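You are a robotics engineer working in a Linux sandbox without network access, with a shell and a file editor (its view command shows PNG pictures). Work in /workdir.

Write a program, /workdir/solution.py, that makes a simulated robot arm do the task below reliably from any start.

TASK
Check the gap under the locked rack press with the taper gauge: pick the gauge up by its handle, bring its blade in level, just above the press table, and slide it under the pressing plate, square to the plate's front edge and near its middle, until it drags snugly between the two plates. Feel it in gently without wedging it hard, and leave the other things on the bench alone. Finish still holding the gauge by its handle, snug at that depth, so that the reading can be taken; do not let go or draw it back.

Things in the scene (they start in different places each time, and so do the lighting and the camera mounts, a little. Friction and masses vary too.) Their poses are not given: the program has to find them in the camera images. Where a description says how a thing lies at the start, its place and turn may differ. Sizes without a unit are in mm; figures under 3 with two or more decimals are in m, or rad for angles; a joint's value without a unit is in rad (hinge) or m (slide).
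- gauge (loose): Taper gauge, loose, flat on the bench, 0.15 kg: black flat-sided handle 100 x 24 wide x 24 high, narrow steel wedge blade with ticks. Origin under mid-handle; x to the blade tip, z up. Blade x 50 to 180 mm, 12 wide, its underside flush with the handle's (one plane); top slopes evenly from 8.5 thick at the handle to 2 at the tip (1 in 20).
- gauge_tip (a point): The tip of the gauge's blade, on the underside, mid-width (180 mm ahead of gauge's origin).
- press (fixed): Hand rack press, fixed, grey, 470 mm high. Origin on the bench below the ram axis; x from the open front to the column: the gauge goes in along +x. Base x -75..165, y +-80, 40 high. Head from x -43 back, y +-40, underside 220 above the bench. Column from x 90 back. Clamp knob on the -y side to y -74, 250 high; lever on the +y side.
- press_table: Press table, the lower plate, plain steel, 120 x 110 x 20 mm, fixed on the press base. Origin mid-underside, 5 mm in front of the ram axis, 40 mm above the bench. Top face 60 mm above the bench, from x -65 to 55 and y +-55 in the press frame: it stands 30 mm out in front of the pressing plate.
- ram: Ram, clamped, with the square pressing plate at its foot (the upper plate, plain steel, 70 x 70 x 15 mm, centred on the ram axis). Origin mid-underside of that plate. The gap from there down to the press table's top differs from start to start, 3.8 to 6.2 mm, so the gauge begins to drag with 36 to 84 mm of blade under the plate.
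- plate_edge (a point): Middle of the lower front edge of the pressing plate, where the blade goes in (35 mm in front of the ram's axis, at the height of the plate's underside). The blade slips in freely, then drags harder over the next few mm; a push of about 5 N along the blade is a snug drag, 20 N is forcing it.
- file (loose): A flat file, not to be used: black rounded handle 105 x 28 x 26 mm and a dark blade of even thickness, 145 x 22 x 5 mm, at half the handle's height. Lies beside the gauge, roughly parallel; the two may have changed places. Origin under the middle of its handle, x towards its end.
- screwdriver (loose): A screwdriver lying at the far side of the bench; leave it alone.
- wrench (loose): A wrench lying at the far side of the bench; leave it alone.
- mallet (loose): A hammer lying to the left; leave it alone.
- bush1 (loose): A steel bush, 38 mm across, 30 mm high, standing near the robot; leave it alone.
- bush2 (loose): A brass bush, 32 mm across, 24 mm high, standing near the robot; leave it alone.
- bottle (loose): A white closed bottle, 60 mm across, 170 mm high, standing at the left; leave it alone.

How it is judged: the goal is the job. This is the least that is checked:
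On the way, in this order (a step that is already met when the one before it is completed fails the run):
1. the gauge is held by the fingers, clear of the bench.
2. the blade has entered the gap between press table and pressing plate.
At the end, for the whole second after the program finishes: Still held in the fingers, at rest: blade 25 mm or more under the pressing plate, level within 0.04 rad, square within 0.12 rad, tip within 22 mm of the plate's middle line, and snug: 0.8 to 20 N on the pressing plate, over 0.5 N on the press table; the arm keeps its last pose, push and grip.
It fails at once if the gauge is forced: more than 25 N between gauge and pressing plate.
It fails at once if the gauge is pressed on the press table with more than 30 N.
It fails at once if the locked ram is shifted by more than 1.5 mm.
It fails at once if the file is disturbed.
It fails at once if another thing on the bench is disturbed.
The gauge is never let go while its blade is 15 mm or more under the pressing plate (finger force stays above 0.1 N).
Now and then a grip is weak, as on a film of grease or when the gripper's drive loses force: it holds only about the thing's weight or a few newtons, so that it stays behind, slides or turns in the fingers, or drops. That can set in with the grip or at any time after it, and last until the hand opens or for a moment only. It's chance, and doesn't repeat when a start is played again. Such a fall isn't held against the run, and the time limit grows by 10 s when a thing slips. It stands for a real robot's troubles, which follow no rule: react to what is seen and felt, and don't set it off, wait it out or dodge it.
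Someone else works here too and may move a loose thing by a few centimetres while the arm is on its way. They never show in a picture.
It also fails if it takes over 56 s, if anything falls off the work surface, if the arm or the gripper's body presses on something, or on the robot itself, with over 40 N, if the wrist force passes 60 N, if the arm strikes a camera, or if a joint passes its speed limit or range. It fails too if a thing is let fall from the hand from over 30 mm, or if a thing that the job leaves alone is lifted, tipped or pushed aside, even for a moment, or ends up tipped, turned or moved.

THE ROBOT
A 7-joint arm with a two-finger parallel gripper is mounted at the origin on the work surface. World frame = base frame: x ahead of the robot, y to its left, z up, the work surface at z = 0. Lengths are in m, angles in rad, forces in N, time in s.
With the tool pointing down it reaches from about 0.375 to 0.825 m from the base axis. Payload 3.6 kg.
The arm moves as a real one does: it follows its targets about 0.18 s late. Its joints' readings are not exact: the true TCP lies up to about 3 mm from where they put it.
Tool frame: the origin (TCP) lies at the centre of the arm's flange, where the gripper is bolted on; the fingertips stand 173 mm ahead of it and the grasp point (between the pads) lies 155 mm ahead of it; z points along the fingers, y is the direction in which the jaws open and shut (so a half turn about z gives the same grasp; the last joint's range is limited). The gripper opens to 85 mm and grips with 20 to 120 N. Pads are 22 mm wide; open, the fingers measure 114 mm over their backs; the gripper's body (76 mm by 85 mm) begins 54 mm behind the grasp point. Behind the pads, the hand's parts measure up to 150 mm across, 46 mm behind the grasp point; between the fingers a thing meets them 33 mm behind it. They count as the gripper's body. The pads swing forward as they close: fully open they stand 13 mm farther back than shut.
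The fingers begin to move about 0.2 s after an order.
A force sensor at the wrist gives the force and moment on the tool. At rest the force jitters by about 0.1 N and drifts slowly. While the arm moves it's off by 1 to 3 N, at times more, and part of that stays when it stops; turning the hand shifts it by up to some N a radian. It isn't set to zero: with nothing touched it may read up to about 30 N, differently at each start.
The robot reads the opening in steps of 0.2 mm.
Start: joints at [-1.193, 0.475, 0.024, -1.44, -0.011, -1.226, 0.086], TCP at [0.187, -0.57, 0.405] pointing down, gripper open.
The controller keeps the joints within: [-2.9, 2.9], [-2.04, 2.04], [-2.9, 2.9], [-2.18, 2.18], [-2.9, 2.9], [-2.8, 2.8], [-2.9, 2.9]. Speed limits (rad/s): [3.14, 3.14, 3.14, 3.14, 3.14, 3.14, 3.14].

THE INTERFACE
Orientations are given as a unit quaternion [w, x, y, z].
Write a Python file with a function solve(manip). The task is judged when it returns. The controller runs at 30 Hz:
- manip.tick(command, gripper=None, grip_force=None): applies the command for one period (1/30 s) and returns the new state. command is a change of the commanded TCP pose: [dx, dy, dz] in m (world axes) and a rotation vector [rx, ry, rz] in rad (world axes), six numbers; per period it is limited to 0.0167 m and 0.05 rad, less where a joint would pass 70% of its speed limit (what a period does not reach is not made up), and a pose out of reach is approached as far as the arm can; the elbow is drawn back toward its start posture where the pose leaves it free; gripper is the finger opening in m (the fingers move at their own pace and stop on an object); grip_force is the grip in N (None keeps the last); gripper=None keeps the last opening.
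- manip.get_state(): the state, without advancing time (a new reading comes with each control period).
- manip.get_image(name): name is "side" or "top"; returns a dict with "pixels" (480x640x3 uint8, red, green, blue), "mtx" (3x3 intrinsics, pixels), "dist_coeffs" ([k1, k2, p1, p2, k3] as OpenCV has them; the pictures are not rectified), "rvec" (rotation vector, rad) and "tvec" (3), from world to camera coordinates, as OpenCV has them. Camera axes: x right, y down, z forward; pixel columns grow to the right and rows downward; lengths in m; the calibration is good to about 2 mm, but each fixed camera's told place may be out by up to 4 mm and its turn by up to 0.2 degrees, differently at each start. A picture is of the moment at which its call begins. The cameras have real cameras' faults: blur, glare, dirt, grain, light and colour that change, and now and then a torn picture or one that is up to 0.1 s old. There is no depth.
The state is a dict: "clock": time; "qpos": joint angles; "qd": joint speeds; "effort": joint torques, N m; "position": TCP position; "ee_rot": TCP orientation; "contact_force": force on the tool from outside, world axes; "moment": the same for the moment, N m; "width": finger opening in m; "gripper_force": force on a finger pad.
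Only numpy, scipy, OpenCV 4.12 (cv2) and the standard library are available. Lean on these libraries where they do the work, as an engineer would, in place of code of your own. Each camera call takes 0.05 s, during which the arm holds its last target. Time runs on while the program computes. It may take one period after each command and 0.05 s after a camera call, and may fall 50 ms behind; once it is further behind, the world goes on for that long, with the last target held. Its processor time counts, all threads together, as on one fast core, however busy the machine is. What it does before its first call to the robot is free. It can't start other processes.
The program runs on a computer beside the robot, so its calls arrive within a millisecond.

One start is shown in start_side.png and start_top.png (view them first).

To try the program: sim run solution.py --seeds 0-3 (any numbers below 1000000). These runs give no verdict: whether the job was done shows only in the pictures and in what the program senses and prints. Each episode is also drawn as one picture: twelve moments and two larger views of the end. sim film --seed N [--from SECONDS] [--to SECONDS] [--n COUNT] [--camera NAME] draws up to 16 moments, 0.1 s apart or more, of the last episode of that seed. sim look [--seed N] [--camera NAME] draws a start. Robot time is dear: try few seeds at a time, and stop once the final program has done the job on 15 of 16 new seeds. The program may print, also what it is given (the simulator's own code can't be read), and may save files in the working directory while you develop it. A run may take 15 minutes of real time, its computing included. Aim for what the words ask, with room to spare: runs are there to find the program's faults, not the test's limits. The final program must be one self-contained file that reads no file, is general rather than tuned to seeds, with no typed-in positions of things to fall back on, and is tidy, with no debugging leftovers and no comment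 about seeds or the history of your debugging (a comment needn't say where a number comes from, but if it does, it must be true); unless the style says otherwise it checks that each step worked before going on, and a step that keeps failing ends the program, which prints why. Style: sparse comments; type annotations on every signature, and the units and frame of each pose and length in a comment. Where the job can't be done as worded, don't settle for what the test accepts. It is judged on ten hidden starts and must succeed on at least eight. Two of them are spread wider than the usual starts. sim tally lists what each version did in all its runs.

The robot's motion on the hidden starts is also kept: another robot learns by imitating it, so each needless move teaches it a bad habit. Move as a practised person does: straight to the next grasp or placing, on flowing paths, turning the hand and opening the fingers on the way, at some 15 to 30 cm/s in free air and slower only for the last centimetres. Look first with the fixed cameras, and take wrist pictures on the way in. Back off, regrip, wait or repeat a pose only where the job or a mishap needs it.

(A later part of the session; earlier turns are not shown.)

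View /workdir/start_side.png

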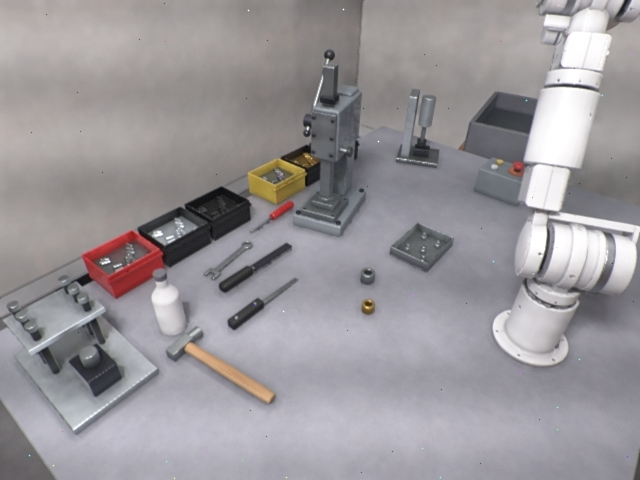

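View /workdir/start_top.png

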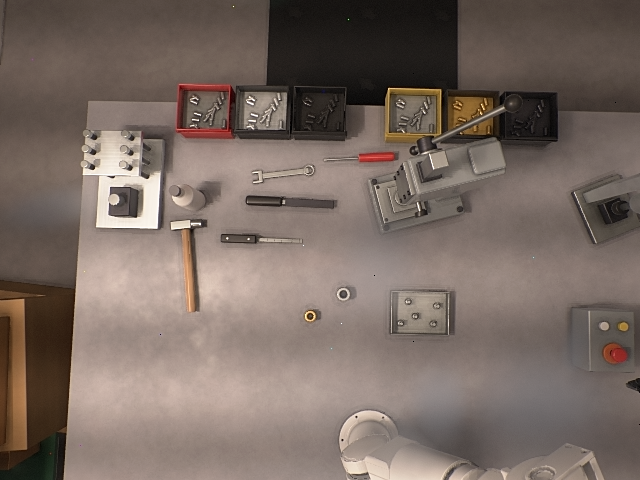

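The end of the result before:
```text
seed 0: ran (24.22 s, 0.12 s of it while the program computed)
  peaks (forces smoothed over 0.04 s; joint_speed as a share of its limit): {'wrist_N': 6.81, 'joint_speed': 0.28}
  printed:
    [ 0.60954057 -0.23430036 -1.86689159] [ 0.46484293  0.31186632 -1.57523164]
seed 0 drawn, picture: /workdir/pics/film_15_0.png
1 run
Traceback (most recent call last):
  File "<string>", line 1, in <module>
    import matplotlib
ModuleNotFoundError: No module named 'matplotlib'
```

View /workdir/pics/film_15_0.png

```bash
cd /workdir; cat > show.py <<'E'
import pickle,sys,numpy as np
from scipy.spatial.transform import Rotation as R
L,I=pickle.load(open(f"data/run{sys.argv[1]}.pkl","rb"))
t0,t1,k=float(sys.argv[2]),float(sys.argv[3]),int(sys.argv[4])
x=R.from_quat(L[-1]['ee_rot'],scalar_first=True).apply([1,0,0]);M=R.from_euler('z',-np.arctan2(x[1],x[0]))
f=lambda v,p:' '.join(f"{a:{p}}" for a in v)
for s in [s for s in L if t0<=s['clock']<=t1][::k]:
    r=R.from_quat(s['ee_rot'],scalar_first=True).as_matrix()
    print(f"{s['clock']:5.2f} c",f(M.apply(s['cmd'][:3]+I[0][1]['position'])*1e3,'6.1f'),'p',f(M.apply(s['position'])*1e3,'7.2f'),'t',f(r[2,:2]*1e3,'4.1f'),'F',f(M.apply(s['contact_force']),'6.2f'),'M',f(M.apply(s['moment']),'6.3f'),f"w {s['width']*1e3:.1f} {s['gripper_force']:.1f}",s['fn'][-22:])
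print(L[-1]['qpos'])
E
python3 show.py 0 0 12 6; python3 show.py 0 12 25 3
cat > shots.py <<'E'
import pickle,sys,numpy as np,cv2
L,I=pickle.load(open(f"data/run{sys.argv[1]}.pkl","rb"))
T=[]
for n,s,im in I[int(sys.argv[2]):][:12]:
    a=cv2.resize(im['pixels'][130:350,200:480],None,fx=2.2,fy=2.2,interpolation=cv2.INTER_CUBIC);cv2.putText(a,f"{s['clock']:.2f}",(5,20),0,.7,(255,255,0),2);T.append(a)
while len(T)%3:T.append(a*0)
cv2.imwrite('a.png',np.vstack([np.hstack(T[i:i+3]) for i in range(0,len(T),3)])[...,::-1])
E
python3 shots.py 0 2
```

View /workdir/a.png

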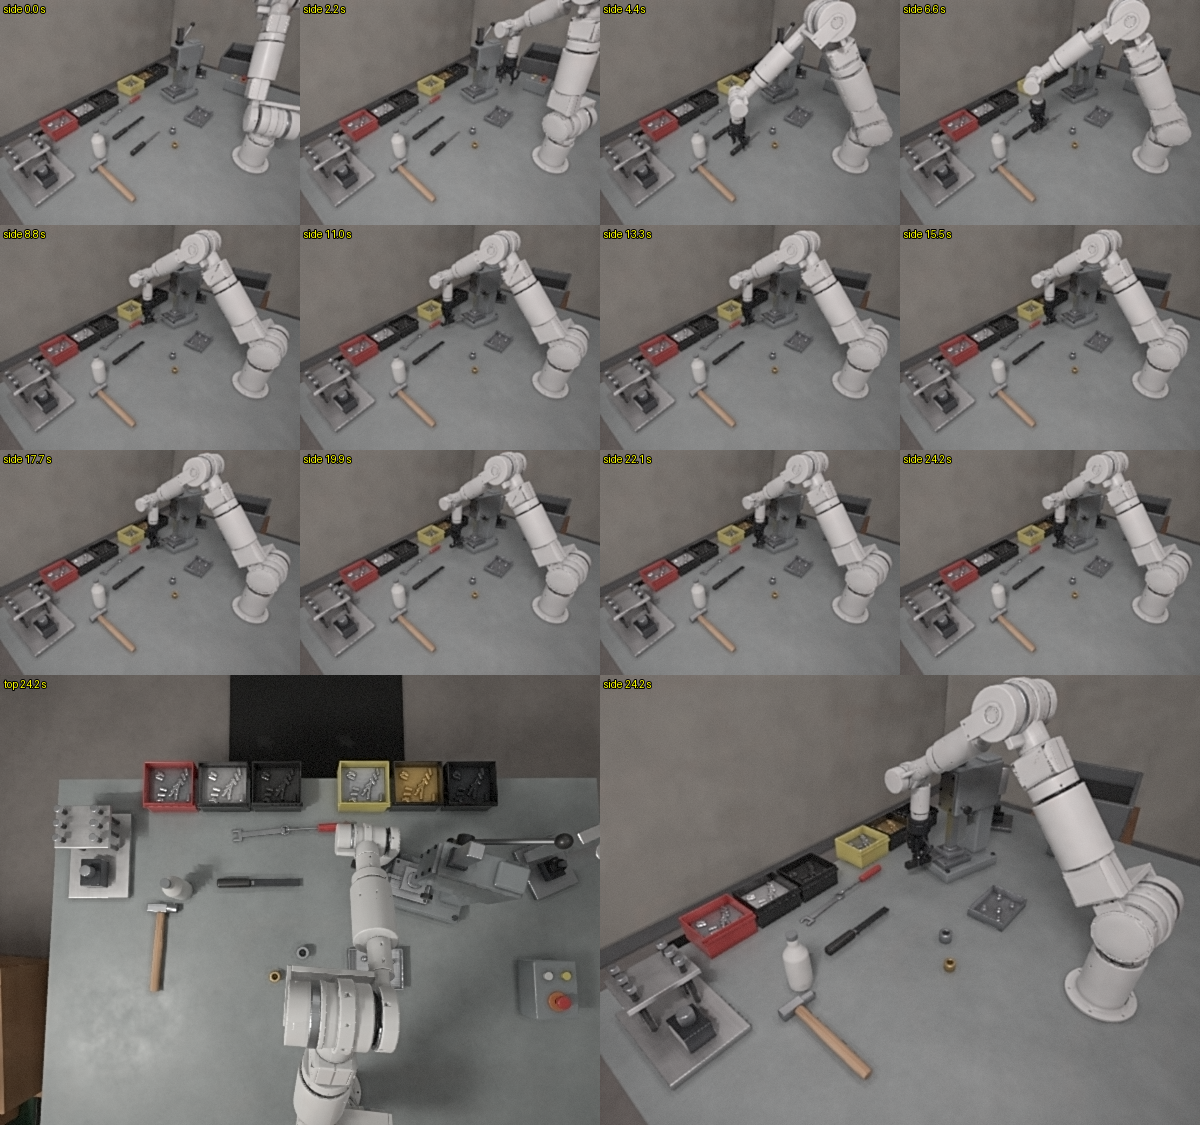

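```text
 0.26 c  489.7  346.6  404.3 p  490.31  346.40  404.34 t  1.3 -4.6 F  -5.83   1.08  -8.56 M -0.031  0.175  0.043 w 85.4 0.0 go
 0.46 c  472.2  351.1  404.9 p  489.07  345.64  406.23 t  3.5  0.8 F  -4.49  -0.08  -8.34 M -0.124  0.102  0.044 w 82.1 0.0 go
 0.66 c  431.4  360.8  405.9 p  466.52  351.72  406.12 t  0.5  3.5 F  -5.35   0.47  -8.65 M -0.057  0.148  0.042 w 54.1 0.0 go
 0.86 c  376.5  371.7  406.3 p  423.20  362.40  407.35 t  0.9  5.8 F  -4.43   1.77  -8.75 M -0.033  0.156  0.041 w 52.0 0.0 go
 1.06 c  321.2  380.5  405.8 p  369.52  373.24  407.95 t  1.4  5.3 F  -6.04   0.73  -8.68 M -0.038  0.170  0.042 w 52.0 0.0 go
 1.26 c  265.6  387.5  404.4 p  313.78  382.03  407.49 t  1.9  5.3 F  -5.75   0.84  -8.59 M -0.025  0.192  0.053 w 52.0 0.0 go
 1.46 c  209.9  392.6  401.9 p  256.55  389.67  405.85 t  1.7  3.8 F  -5.45   1.32  -9.32 M -0.024  0.177  0.054 w 52.0 0.0 go
 1.66 c  154.2  396.2  398.3 p  200.47  394.40  403.13 t  0.8  2.1 F  -5.97   1.21  -8.38 M -0.048  0.192  0.053 w 52.0 0.0 go
 1.86 c   98.4  398.2  393.6 p  144.67  397.37  399.42 t  0.4  1.5 F  -5.23   1.80  -8.91 M -0.054  0.189  0.054 w 52.0 0.0 go
 2.06 c   42.7  398.8  387.8 p   88.95  398.85  394.59 t -0.0  1.1 F  -5.75   1.13  -8.73 M -0.044  0.169  0.053 w 52.0 0.0 go
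 2.26 c  -12.8  398.1  380.6 p   33.36  398.94  388.56 t -0.4  1.0 F  -6.14   1.32  -8.27 M -0.053  0.187  0.048 w 52.0 0.0 go
 2.46 c  -68.1  396.1  372.0 p  -22.03  397.50  381.83 t -0.2 -0.6 F  -5.85   1.23  -9.29 M -0.039  0.200  0.052 w 52.0 0.0 go
 2.66 c -123.1  393.0  361.7 p  -77.10  394.65  374.49 t  0.1 -4.1 F  -5.85   1.12  -8.64 M -0.053  0.190  0.052 w 52.0 0.0 go
 2.86 c -177.5  388.8  349.4 p -131.31  390.00  362.99 t -0.5 -1.1 F  -5.66   1.23  -8.31 M -0.055  0.198  0.059 w 52.0 0.0 go
 3.06 c -231.3  383.5  334.6 p -184.81  384.56  349.85 t  0.1  3.1 F  -5.94   1.63  -8.12 M -0.038  0.199  0.057 w 52.0 0.0 go
 3.31 c -283.9  377.3  316.6 p -246.79  378.06  332.24 t -1.1  1.2 F  -5.15   1.86  -8.97 M -0.049  0.186  0.058 w 52.0 0.0 go
 3.51 c -334.7  370.4  294.1 p -287.90  374.92  316.18 t  1.0  2.6 F  -6.06   1.62  -9.27 M -0.048  0.195  0.053 w 52.0 0.0 go
 3.71 c -381.4  363.0  265.3 p -338.64  367.67  293.36 t -0.9  3.1 F  -5.16   1.48  -8.55 M -0.030  0.208  0.048 w 52.0 0.0 go
 3.96 c -413.9  357.3  233.4 p -390.13  356.70  261.77 t -3.5  1.6 F  -5.99   1.18  -8.44 M -0.031  0.188  0.055 w 52.0 0.0 go
 4.16 c -429.7  354.2  204.2 p -416.72  351.87  232.92 t -3.7  1.9 F  -4.92   1.76  -8.94 M -0.044  0.225  0.057 w 52.0 0.0 go
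 4.41 c -433.9  353.4  183.8 p -431.13  350.80  202.52 t -2.8  2.8 F  -6.48   0.72  -8.75 M -0.054  0.207  0.057 w 52.0 0.0 go
 4.61 c -434.2  353.3  176.9 p -433.45  352.08  184.40 t -0.7  3.7 F  -6.04   0.85  -8.95 M -0.057  0.205  0.062 w 52.0 0.0 wait
 4.81 c -434.2  353.3  176.9 p -433.74  352.51  178.35 t -1.0  4.2 F  -5.53   1.09  -8.88 M -0.050  0.193  0.059 w 52.0 0.0 wait
 5.01 c -434.2  353.3  176.9 p -433.85  352.54  177.59 t -1.4  4.2 F  -5.73   1.18  -8.97 M -0.041  0.196  0.072 w 52.0 0.0 wait
 5.21 c -434.2  353.3  176.9 p -433.92  352.46  177.41 t -1.5  4.4 F  -5.62   1.10  -8.93 M -0.048  0.187  0.054 w 28.7 0.0 wait
 5.41 c -434.2  353.3  176.9 p -434.13  352.57  177.68 t -2.0  3.6 F  -5.99   1.09  -5.46 M -0.030  0.186  0.066 w 22.8 62.0 wait
 5.61 c -434.2  353.3  176.9 p -434.13  352.57  177.67 t -2.1  3.5 F  -5.92   1.16  -3.49 M -0.047  0.172  0.060 w 22.8 62.1 wait
 5.91 c -433.9  353.8  183.6 p -434.10  352.57  177.71 t -2.4  3.4 F  -5.93   1.70  -7.79 M  0.070  0.160  0.061 w 22.8 61.9 go
 6.11 c -425.8  365.7  209.3 p -432.59  353.33  185.37 t  2.2 10.3 F  -6.09   0.68 -10.54 M -0.090  0.256  0.049 w 22.8 61.4 go
 6.31 c -400.3  402.5  235.1 p -422.27  370.48  212.56 t -0.7  6.1 F  -5.63  -0.03 -10.03 M -0.093  0.284  0.051 w 22.8 61.4 go
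 6.51 c -369.0  446.5  249.7 p -396.69  407.85  235.89 t -0.9  4.8 F  -5.23  -0.08 -10.19 M -0.059  0.258  0.060 w 22.8 61.4 go
 6.71 c -336.3  491.2  257.9 p -365.57  451.31  251.89 t -2.5  2.2 F  -6.11   1.86  -9.39 M -0.047  0.249  0.062 w 22.8 61.5 go
 6.91 c -302.4  535.5  261.7 p -332.80  495.77  261.61 t -4.0 -0.4 F  -6.13   0.43  -9.59 M -0.044  0.257  0.052 w 22.8 61.4 go
 7.16 c -267.2  578.8  262.0 p -289.20  548.77  265.53 t -3.8 -0.3 F  -6.76   1.50  -8.83 M -0.027  0.246  0.051 w 22.8 61.5 go
 7.36 c -235.4  614.1  259.0 p -261.60  583.08  265.29 t -2.8  1.2 F  -5.95   1.59  -9.70 M -0.032  0.263  0.054 w 22.8 61.5 go
 7.56 c -210.0  637.8  254.0 p -230.48  616.04  262.14 t -3.9  0.0 F  -6.27   1.81 -10.07 M -0.008  0.267  0.057 w 22.8 61.4 go
 7.76 c -191.9  649.5  247.8 p -204.43  638.59  255.22 t -2.5  2.2 F  -6.53   1.41  -9.87 M -0.012  0.299  0.051 w 22.8 61.5 go
 7.96 c -184.2  651.2  243.9 p -190.00  647.73  248.05 t -0.9  6.2 F  -5.29   1.12 -10.16 M -0.031  0.225  0.054 w 22.8 61.5 go
 8.16 c -184.2  651.2  243.9 p -185.11  650.09  245.20 t -1.6  4.7 F  -5.75   1.48 -10.12 M -0.022  0.259  0.052 w 22.8 61.5 wait
 8.46 c -184.2  651.2  243.9 p -184.52  650.57  244.82 t -1.9  3.6 F  -5.80   1.33  -9.80 M -0.032  0.265  0.060 w 22.8 61.5 wait
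 8.66 c -184.2  651.2  243.9 p -184.27  650.70  244.79 t -1.8  3.4 F  -5.61   1.25 -10.13 M -0.035  0.255  0.059 w 22.8 61.5 wait
 8.86 c -184.2  651.2  243.9 p -184.15  650.79  244.78 t -1.9  3.3 F  -5.69   1.40 -10.10 M -0.021  0.246  0.053 w 22.8 61.5 wait
 9.06 c -184.2  651.2  243.9 p -184.08  650.73  244.67 t -1.7  3.6 F  -5.64   1.08  -9.93 M -0.033  0.249  0.048 w 22.8 61.5 wait
 9.26 c -184.2  651.2  243.1 p -184.00  650.47  244.29 t -1.5  4.1 F  -5.54   1.19  -9.79 M -0.029  0.255  0.049 w 22.8 61.5 
 9.46 c -184.2  651.2  242.3 p -183.97  650.37  243.49 t -1.4  4.4 F  -5.60   1.32 -10.00 M -0.029  0.236  0.052 w 22.8 61.5 
 9.66 c -184.2  651.2  241.5 p -183.96  650.35  242.62 t -1.4  4.6 F  -5.21   1.52 -10.05 M -0.020  0.239  0.053 w 22.8 61.5 
 9.86 c -184.2  651.2  240.7 p -183.96  650.33  241.82 t -1.4  4.6 F  -5.39   1.19 -10.02 M -0.015  0.241  0.053 w 22.8 61.5 
10.06 c -184.2  651.2  239.9 p -183.96  650.33  241.02 t -1.4  4.6 F  -5.89   1.60  -9.75 M -0.037  0.239  0.054 w 22.8 61.5 
10.26 c -184.2  651.2  239.1 p -183.96  650.33  240.22 t -1.4  4.6 F  -5.60   1.28  -9.93 M -0.020  0.253  0.048 w 22.8 61.5 
10.46 c -184.2  651.2  238.3 p -183.96  650.33  239.42 t -1.4  4.6 F  -5.74   1.52  -9.87 M -0.028  0.263  0.048 w 22.8 61.5 
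10.66 c -184.2  651.2  237.5 p -183.96  650.33  238.62 t -1.4  4.6 F  -5.60   1.93  -9.85 M -0.025  0.251  0.060 w 22.8 61.5 
10.86 c -184.2  651.2  236.7 p -183.96  650.33  237.82 t -1.4  4.6 F  -5.80   1.43  -9.64 M -0.019  0.257  0.059 w 22.8 61.5 
11.06 c -184.2  651.2  235.9 p -184.01  650.36  237.14 t -1.3  4.4 F  -5.81   1.65  -9.22 M -0.028  0.156  0.063 w 22.8 61.5 
11.26 c -184.2  651.2  235.1 p -184.14  650.23  236.46 t -0.8  5.0 F  -5.56   1.21  -8.33 M -0.026 -0.004  0.062 w 22.8 61.6 
11.46 c -184.2  651.2  235.1 p -184.23  650.14  235.91 t -0.5  5.3 F  -5.77   1.78  -7.64 M  0.016 -0.161  0.093 w 22.8 61.7 wait
11.66 c -184.2  651.2  235.1 p -184.21  650.14  235.72 t -0.7  5.4 F  -5.99   1.47  -7.04 M  0.016 -0.166  0.101 w 22.8 61.8 wait
11.86 c -184.2  651.2  235.3 p -184.20  650.15  235.65 t -0.8  5.3 F  -6.23   1.67  -6.89 M  0.040 -0.225  0.115 w 22.8 61.8 
[-0.11007675  0.73623802  0.04129947 -1.44487741 -0.02894745 -0.96503584
  1.80511177]
12.03 c -184.2  651.2  235.5 p -184.18  650.19  235.63 t -0.9  5.2 F  -5.81   1.62  -7.22 M  0.021 -0.238  0.103 w 22.8 61.8 
12.12 c -184.2  651.2  235.7 p -184.17  650.19  235.63 t -1.0  5.2 F  -5.86   1.84  -6.99 M  0.016 -0.240  0.108 w 22.8 61.8 
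12.22 c -184.2  651.2  235.8 p -184.16  650.20  235.63 t -1.0  5.2 F  -6.19   1.41  -7.07 M  0.030 -0.234  0.100 w 22.8 61.8 
12.32 c -184.2  651.2  236.0 p -184.16  650.21  235.62 t -1.1  5.2 F  -6.03   1.63  -7.07 M  0.026 -0.247  0.116 w 22.8 61.8 
12.43 c -184.2  651.2  236.1 p -184.15  650.21  235.62 t -1.1  5.2 F  -6.21   1.82  -7.32 M  0.032 -0.244  0.107 w 22.8 61.8 
12.53 c -184.2  651.2  236.3 p -184.14  650.22  235.62 t -1.2  5.2 F  -5.98   1.73  -7.11 M  0.036 -0.251  0.108 w 22.8 61.8 
12.62 c -184.2  651.2  236.4 p -184.14  650.23  235.61 t -1.2  5.2 F  -6.00   1.86  -6.95 M  0.049 -0.257  0.118 w 22.8 61.8 
12.72 c -184.2  651.2  236.6 p -184.13  650.23  235.61 t -1.2  5.3 F  -6.28   1.89  -6.89 M  0.072 -0.224  0.109 w 22.8 61.8 
12.82 c -184.2  651.2  236.7 p -184.15  650.18  235.61 t -1.1  5.6 F  -6.16   2.23  -7.03 M  0.101 -0.255  0.175 w 22.8 61.9 
12.93 c -184.2  651.2  236.9 p -184.15  650.18  235.61 t -1.1  5.6 F  -5.99   2.15  -7.01 M  0.105 -0.250  0.164 w 22.8 61.9 
13.03 c -184.2  651.2  237.0 p -184.14  650.20  235.61 t -1.2  5.5 F  -5.89   2.28  -6.97 M  0.099 -0.236  0.156 w 22.8 61.9 
13.12 c -184.2  651.2  237.2 p -184.15  650.18  235.61 t -1.2  5.6 F  -5.78   2.29  -6.79 M  0.118 -0.282  0.190 w 22.8 61.9 
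13.22 c -184.2  651.2  237.3 p -184.11  650.19  235.70 t -1.3  5.6 F  -5.59   2.13  -7.05 M  0.106 -0.243  0.175 w 22.8 61.9 
13.32 c -184.2  651.2  237.5 p -184.05  650.11  236.25 t -1.4  5.5 F  -5.42   2.27  -8.01 M  0.145 -0.109  0.207 w 22.8 61.8 
13.43 c -184.2  651.2  237.6 p -184.01  650.01  236.67 t -1.4  5.7 F  -5.93   1.96  -8.41 M  0.134  0.016  0.201 w 22.8 61.7 
13.53 c -184.2  651.2  237.8 p -183.97  649.89  236.97 t -1.3  6.0 F  -5.84   1.72  -8.80 M  0.090  0.101  0.164 w 22.8 61.6 
13.62 c -184.2  651.2  237.9 p -183.92  649.81  237.20 t -1.3  6.3 F  -5.62   1.60  -9.48 M  0.053  0.153  0.119 w 22.8 61.5 
13.72 c -184.2  651.2  238.0 p -183.89  649.85  237.48 t -1.3  6.3 F  -5.38   1.17  -9.94 M -0.007  0.204  0.069 w 22.8 61.5 wait
13.82 c -184.2  651.2  238.0 p -183.92  649.99  237.77 t -1.5  5.9 F  -5.77   1.40 -10.09 M -0.034  0.263  0.054 w 22.8 61.4 wait
13.93 c -184.2  651.2  238.0 p -183.95  650.11  238.00 t -1.6  5.5 F  -5.68   1.39  -9.80 M -0.025  0.255  0.066 w 22.8 61.4 wait
14.03 c -184.2  651.2  238.0 p -183.96  650.19  238.15 t -1.5  5.1 F  -5.84   1.15 -10.09 M -0.035  0.262  0.055 w 22.8 61.4 wait
14.12 c -184.2  651.2  238.0 p -183.95  650.25  238.26 t -1.4  4.9 F  -5.95   1.07 -10.10 M -0.041  0.261  0.053 w 22.8 61.4 wait
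14.22 c -183.4  651.2  238.0 p -183.94  650.28  238.32 t -1.4  4.7 F  -6.11   1.11 -10.03 M -0.032  0.263  0.066 w 22.8 61.4 
14.32 c -182.2  651.2  238.0 p -183.85  650.31  238.43 t -1.4  4.6 F  -6.01   1.26 -10.19 M -0.049  0.258  0.064 w 22.8 61.4 
14.43 c -181.0  651.2  238.0 p -183.45  650.43  238.72 t -1.6  4.2 F  -5.67   1.30 -10.20 M -0.027  0.251  0.050 w 22.8 61.4 
14.53 c -179.8  651.2  238.0 p -182.76  650.63  239.06 t -1.7  3.7 F  -5.71   1.23  -9.76 M -0.023  0.263  0.059 w 22.8 61.4 
14.62 c -178.6  651.2  238.0 p -181.77  650.91  239.42 t -1.9  3.1 F  -5.36   1.22 -10.39 M -0.067  0.253  0.054 w 22.8 61.4 
14.72 c -177.4  651.2  238.0 p -180.39  650.98  239.36 t -2.1  2.7 F  -5.61   1.29 -10.17 M -0.035  0.258  0.052 w 22.8 61.4 
14.82 c -176.2  651.2  238.0 p -178.83  650.73  238.94 t -1.8  3.5 F  -5.85   1.34  -9.99 M -0.034  0.258  0.061 w 22.8 61.4 
14.93 c -175.0  651.2  238.0 p -177.42  650.58  238.70 t -1.6  4.0 F  -5.63   1.76 -10.38 M -0.028  0.262  0.051 w 22.8 61.4 
15.03 c -173.8  651.3  238.0 p -176.14  650.49  238.55 t -1.5  4.2 F  -5.71   1.28 -10.10 M -0.036  0.252  0.054 w 22.8 61.4 
15.12 c -172.6  651.3  238.0 p -174.94  650.42  238.47 t -1.5  4.4 F  -5.77   0.94  -9.85 M -0.041  0.249  0.069 w 22.8 61.4 
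15.22 c -171.4  651.3  238.0 p -173.59  650.40  238.45 t -1.1  4.3 F  -5.82   1.31  -9.65 M -0.024  0.259  0.054 w 22.8 61.4 
15.32 c -170.2  651.3  238.0 p -172.17  650.41  238.45 t -1.0  4.3 F  -5.77   1.34 -10.17 M -0.029  0.263  0.065 w 22.8 61.4 
15.43 c -169.0  651.3  238.0 p -170.92  650.38  238.42 t -1.2  4.4 F  -5.75   1.71 -10.04 M -0.017  0.256  0.048 w 22.8 61.4 
15.53 c -167.8  651.3  238.0 p -169.69  650.36  238.40 t -1.2  4.5 F  -5.48   1.22 -10.38 M -0.034  0.257  0.057 w 22.8 61.4 
15.62 c -166.6  651.3  238.0 p -168.47  650.36  238.40 t -1.3  4.5 F  -6.18   1.99 -10.17 M -0.022  0.255  0.064 w 22.8 61.4 
15.72 c -165.4  651.3  238.0 p -167.26  650.35  238.39 t -1.3  4.6 F  -6.11   1.91 -10.02 M -0.015  0.272  0.065 w 22.8 61.4 
15.82 c -164.2  651.3  238.0 p -166.05  650.35  238.39 t -1.3  4.6 F  -5.88   1.30 -10.38 M -0.031  0.261  0.064 w 22.8 61.4 
15.93 c -163.0  651.3  238.0 p -164.85  650.35  238.38 t -1.3  4.6 F  -6.29   1.25 -10.53 M -0.038  0.284  0.064 w 22.8 61.4 
16.02 c -161.8  651.3  238.0 p -163.64  650.35  238.38 t -1.4  4.6 F  -5.72   1.65  -9.94 M -0.031  0.264  0.058 w 22.8 61.4 
16.12 c -160.6  651.3  238.0 p -162.44  650.35  238.39 t -1.4  4.6 F  -6.03   1.44 -10.32 M -0.033  0.250  0.064 w 22.8 61.4 
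16.23 c -159.4  651.3  238.0 p -161.24  650.35  238.38 t -1.4  4.6 F  -5.90   1.56 -10.11 M -0.026  0.258  0.055 w 22.8 61.4 
16.32 c -158.2  651.3  238.0 p -160.04  650.35  238.38 t -1.4  4.6 F  -5.65   1.06  -9.79 M -0.040  0.255  0.049 w 22.8 61.4 
16.43 c -157.0  651.3  238.0 p -158.84  650.35  238.38 t -1.4  4.6 F  -5.74   1.16 -10.13 M -0.032  0.252  0.057 w 22.8 61.4 
16.52 c -155.8  651.3  238.0 p -157.64  650.35  238.39 t -1.4  4.6 F  -6.06   1.47 -10.04 M -0.020  0.269  0.049 w 22.8 61.4 
16.62 c -154.6  651.3  238.0 p -156.44  650.35  238.38 t -1.4  4.6 F  -5.99   1.29 -10.25 M -0.033  0.271  0.060 w 22.8 61.4 
16.73 c -153.4  651.3  238.0 p -155.24  650.35  238.38 t -1.4  4.6 F  -6.18   1.26 -10.45 M -0.032  0.258  0.056 w 22.8 61.4 
16.82 c -152.2  651.3  238.0 p -154.04  650.35  238.38 t -1.4  4.6 F  -5.94   1.64 -10.12 M -0.031  0.261  0.055 w 22.8 61.4 
16.93 c -151.0  651.3  238.0 p -152.84  650.35  238.38 t -1.4  4.6 F  -5.67   1.91 -10.19 M -0.015  0.253  0.047 w 22.8 61.4 
17.02 c -149.8  651.3  238.0 p -151.64  650.35  238.38 t -1.4  4.6 F  -5.60   1.39  -9.75 M -0.020  0.264  0.058 w 22.8 61.4 
17.12 c -148.6  651.3  238.0 p -150.44  650.35  238.38 t -1.4  4.6 F  -5.78   1.44  -9.61 M -0.030  0.247  0.064 w 22.8 61.4 
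17.23 c -147.4  651.3  238.0 p -149.24  650.35  238.38 t -1.4  4.6 F  -5.56   1.52 -10.11 M -0.034  0.248  0.065 w 22.8 61.4 
17.32 c -146.2  651.3  238.0 p -148.04  650.35  238.38 t -1.4  4.6 F  -5.65   1.34 -10.45 M -0.025  0.251  0.053 w 22.8 61.4 
17.43 c -145.0  651.3  238.0 p -146.84  650.35  238.38 t -1.4  4.6 F  -5.46   1.39 -10.28 M -0.020  0.249  0.049 w 22.8 61.4 
17.52 c -143.8  651.3  238.0 p -145.64  650.36  238.38 t -1.4  4.6 F  -5.55   1.18 -10.49 M -0.030  0.245  0.056 w 22.8 61.4 
17.62 c -142.6  651.3  238.0 p -144.44  650.36  238.38 t -1.4  4.6 F  -5.69   1.18 -10.77 M -0.034  0.259  0.060 w 22.8 61.4 
17.73 c -141.4  651.3  238.0 p -143.24  650.36  238.38 t -1.4  4.6 F  -5.99   0.82 -10.48 M -0.043  0.262  0.053 w 22.8 61.4 
17.82 c -140.2  651.3  238.0 p -142.04  650.36  238.38 t -1.4  4.6 F  -6.01   1.39 -10.02 M -0.041  0.272  0.056 w 22.8 61.4 
17.93 c -139.0  651.3  238.0 p -140.84  650.36  238.38 t -1.4  4.6 F  -6.10   1.39 -10.13 M -0.021  0.254  0.054 w 22.8 61.4 
18.02 c -137.8  651.3  238.0 p -139.64  650.36  238.38 t -1.4  4.6 F  -5.96   1.80  -9.71 M -0.019  0.259  0.060 w 22.8 61.4 
18.12 c -136.6  651.3  238.0 p -138.44  650.36  238.39 t -1.4  4.6 F  -6.12   1.52  -9.99 M -0.016  0.266  0.071 w 22.8 61.4 
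18.23 c -135.4  651.3  238.0 p -137.24  650.36  238.38 t -1.4  4.6 F  -5.29   1.37 -10.19 M -0.030  0.249  0.060 w 22.8 61.4 
18.32 c -134.2  651.3  238.0 p -136.04  650.36  238.38 t -1.4  4.6 F  -5.44   1.73 -10.00 M -0.020  0.247  0.047 w 22.8 61.4 
18.43 c -133.0  651.3  238.0 p -134.84  650.36  238.38 t -1.4  4.6 F  -5.66   1.33  -9.70 M -0.029  0.251  0.053 w 22.8 61.4 
18.52 c -131.8  651.3  238.0 p -133.64  650.36  238.38 t -1.4  4.6 F  -5.62   1.55  -9.57 M -0.014  0.258  0.063 w 22.8 61.4 
18.62 c -130.6  651.3  238.0 p -132.44  650.37  238.38 t -1.4  4.6 F  -6.04   1.12 -10.59 M -0.032  0.263  0.052 w 22.8 61.4 
18.73 c -129.4  651.3  238.0 p -131.24  650.37  238.38 t -1.4  4.6 F  -5.87   1.04 -10.24 M -0.041  0.253  0.059 w 22.8 61.4 
18.82 c -128.2  651.3  238.0 p -130.04  650.37  238.38 t -1.4  4.6 F  -6.00   1.30 -10.23 M -0.036  0.260  0.051 w 22.8 61.4 
18.93 c -127.0  651.3  238.0 p -128.84  650.37  238.38 t -1.4  4.6 F  -5.68   1.82 -10.04 M -0.020  0.258  0.059 w 22.8 61.4 
19.02 c -125.8  651.3  238.0 p -127.64  650.37  238.38 t -1.4  4.6 F  -5.55   1.73 -10.27 M -0.007  0.255  0.053 w 22.8 61.4 
19.12 c -124.6  651.3  238.0 p -126.44  650.37  238.38 t -1.4  4.6 F  -5.66   1.60  -9.86 M -0.018  0.269  0.060 w 22.8 61.4 
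19.23 c -123.4  651.3  238.0 p -125.24  650.37  238.39 t -1.4  4.6 F  -6.12   1.47  -9.78 M -0.026  0.272  0.061 w 22.8 61.4 
19.32 c -122.2  651.3  238.0 p -124.04  650.37  238.38 t -1.4  4.6 F  -5.90   1.26 -10.40 M -0.036  0.255  0.057 w 22.8 61.4 
19.43 c -121.0  651.3  238.0 p -122.84  650.37  238.39 t -1.4  4.6 F  -5.92   1.38 -10.27 M -0.023  0.255  0.056 w 22.8 61.4 
19.52 c -119.8  651.3  238.0 p -121.64  650.37  238.38 t -1.4  4.6 F  -5.77   1.76 -10.07 M -0.030  0.265  0.060 w 22.8 61.4 
19.62 c -118.6  651.3  238.0 p -120.44  650.37  238.38 t -1.4  4.6 F  -6.38   1.63  -9.97 M -0.019  0.273  0.055 w 22.8 61.4 
19.73 c -117.4  651.3  238.0 p -119.23  650.37  238.38 t -1.4  4.6 F  -5.96   1.36  -9.70 M -0.018  0.262  0.062 w 22.8 61.4 
19.82 c -116.2  651.3  238.0 p -118.04  650.37  238.38 t -1.4  4.6 F  -5.68   1.26 -10.13 M -0.019  0.254  0.061 w 22.8 61.4 
19.93 c -115.0  651.3  238.0 p -116.84  650.38  238.38 t -1.4  4.6 F  -5.79   1.52  -9.83 M -0.018  0.257  0.057 w 22.8 61.4 
20.02 c -113.8  651.3  238.0 p -115.64  650.38  238.38 t -1.4  4.6 F  -6.03   1.37  -9.88 M -0.028  0.267  0.060 w 22.8 61.4 
20.12 c -112.6  651.3  238.0 p -114.44  650.38  238.38 t -1.4  4.6 F  -5.97   1.26  -9.87 M -0.021  0.269  0.057 w 22.8 61.4 
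20.23 c -111.4  651.3  238.0 p -113.24  650.38  238.38 t -1.4  4.6 F  -5.83   1.14 -10.19 M -0.033  0.270  0.058 w 22.8 61.4 
20.32 c -110.2  651.3  238.0 p -112.04  650.38  238.38 t -1.4  4.6 F  -5.93   1.64 -10.12 M -0.025  0.255  0.056 w 22.8 61.4 
20.43 c -109.0  651.3  238.0 p -110.84  650.38  238.38 t -1.4  4.6 F  -5.60   1.77 -10.43 M -0.019  0.255  0.063 w 22.8 61.4 
20.52 c -107.8  651.3  238.0 p -109.64  650.38  238.38 t -1.4  4.6 F  -5.70   1.89 -10.03 M -0.013  0.259  0.054 w 22.8 61.4 
20.62 c -106.6  651.3  238.0 p -108.44  650.38  238.38 t -1.4  4.6 F  -6.11   1.65 -10.38 M -0.007  0.258  0.059 w 22.8 61.4 
20.73 c -105.4  651.3  238.0 p -107.26  650.38  238.37 t -1.4  4.6 F  -6.23   1.27 -10.34 M -0.000  0.298  0.068 w 22.8 61.4 
20.82 c -104.2  651.3  238.0 p -106.08  650.37  238.36 t -1.4  4.6 F  -5.67   1.31  -9.97 M -0.017  0.305  0.049 w 22.8 61.4 
20.93 c -103.0  651.3  238.0 p -104.91  650.37  238.34 t -1.5  4.6 F  -5.99   1.05 -10.82 M -0.041  0.318  0.049 w 22.8 61.4 
21.02 c -101.8  651.3  238.0 p -103.74  650.36  238.33 t -1.5  4.7 F  -6.34   1.23 -10.40 M -0.036  0.356  0.052 w 22.8 61.4 
21.12 c -100.6  651.3  238.0 p -102.69  650.34  238.32 t -1.5  4.7 F  -6.13   1.29 -10.52 M -0.024  0.376  0.066 w 22.8 61.4 
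21.23 c  -99.4  651.3  238.0 p -101.89  650.27  238.32 t -1.5  4.7 F  -6.19   1.80 -10.43 M -0.024  0.410  0.050 w 22.8 61.3 
21.32 c  -98.2  651.3  238.0 p -101.05  650.22  238.32 t -1.6  4.7 F  -6.49   1.32 -10.76 M -0.023  0.445  0.053 w 22.8 61.3 
21.43 c  -97.0  651.3  238.0 p  -99.57  650.28  238.30 t -1.6  4.7 F  -7.00   1.63 -10.97 M -0.014  0.492  0.069 w 22.8 61.3 
21.52 c  -95.8  651.3  238.0 p  -98.05  650.32  238.29 t -1.5  4.7 F  -6.93   1.19 -11.42 M -0.019  0.514  0.063 w 22.8 61.3 
21.62 c  -94.6  651.3  238.0 p  -96.71  650.33  238.28 t -1.6  4.8 F  -6.62   1.49 -11.63 M -0.018  0.554  0.058 w 22.8 61.3 
21.73 c  -93.4  651.3  238.0 p  -95.63  650.33  238.26 t -2.0  4.7 F  -7.77   1.56 -11.52 M -0.022  0.727  0.061 w 22.8 61.2 
21.82 c  -92.2  651.3  238.0 p  -94.80  650.30  238.24 t -2.4  4.7 F  -9.31   1.81 -11.80 M -0.015  0.954  0.057 w 22.8 61.2 
21.93 c  -92.2  651.3  238.0 p  -94.04  650.28  238.23 t -2.7  4.7 F -10.54   1.42 -11.70 M -0.021  1.166  0.058 w 22.8 61.2 wait
22.02 c  -92.2  651.3  238.0 p  -93.64  650.26  238.21 t -2.9  4.7 F -11.55   1.43 -12.22 M -0.028  1.337  0.051 w 22.8 61.1 wait
22.12 c  -92.2  651.3  238.0 p  -93.51  650.25  238.21 t -2.9  4.7 F -11.61   1.34 -12.18 M -0.019  1.380  0.050 w 22.8 61.1 wait
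22.23 c  -92.2  651.3  238.0 p  -93.51  650.25  238.22 t -2.9  4.7 F -11.74   1.28 -12.36 M -0.010  1.381  0.051 w 22.8 61.1 wait
22.32 c  -92.2  651.3  238.0 p  -93.51  650.25  238.22 t -2.9  4.7 F -11.74   1.33 -12.29 M -0.006  1.383  0.059 w 22.8 61.1 wait
22.43 c  -92.2  651.3  238.0 p  -93.51  650.24  238.21 t -2.9  4.7 F -11.93   1.58 -12.10 M -0.001  1.386  0.050 w 22.8 61.1 wait
22.52 c  -92.2  651.3  238.0 p  -93.52  650.25  238.22 t -2.9  4.7 F -11.79   1.41 -12.31 M -0.016  1.390  0.055 w 22.8 61.1 wait
22.62 c  -92.2  651.3  238.0 p  -93.51  650.24  238.22 t -2.9  4.7 F -11.62   1.56 -12.30 M -0.011  1.380  0.053 w 22.8 61.1 wait
22.73 c  -92.2  651.3  238.0 p  -93.51  650.24  238.21 t -3.0  4.7 F -11.31   1.41 -12.63 M  0.003  1.339  0.048 w 22.8 61.1 wait
22.82 c  -92.2  651.3  238.0 p  -93.51  650.24  238.21 t -3.0  4.7 F -11.89   1.39 -12.59 M  0.011  1.318  0.059 w 22.8 61.1 wait
[-0.11007675  0.73623802  0.04129947 -1.44487741 -0.02894745 -0.96503584
  1.80511177]
```

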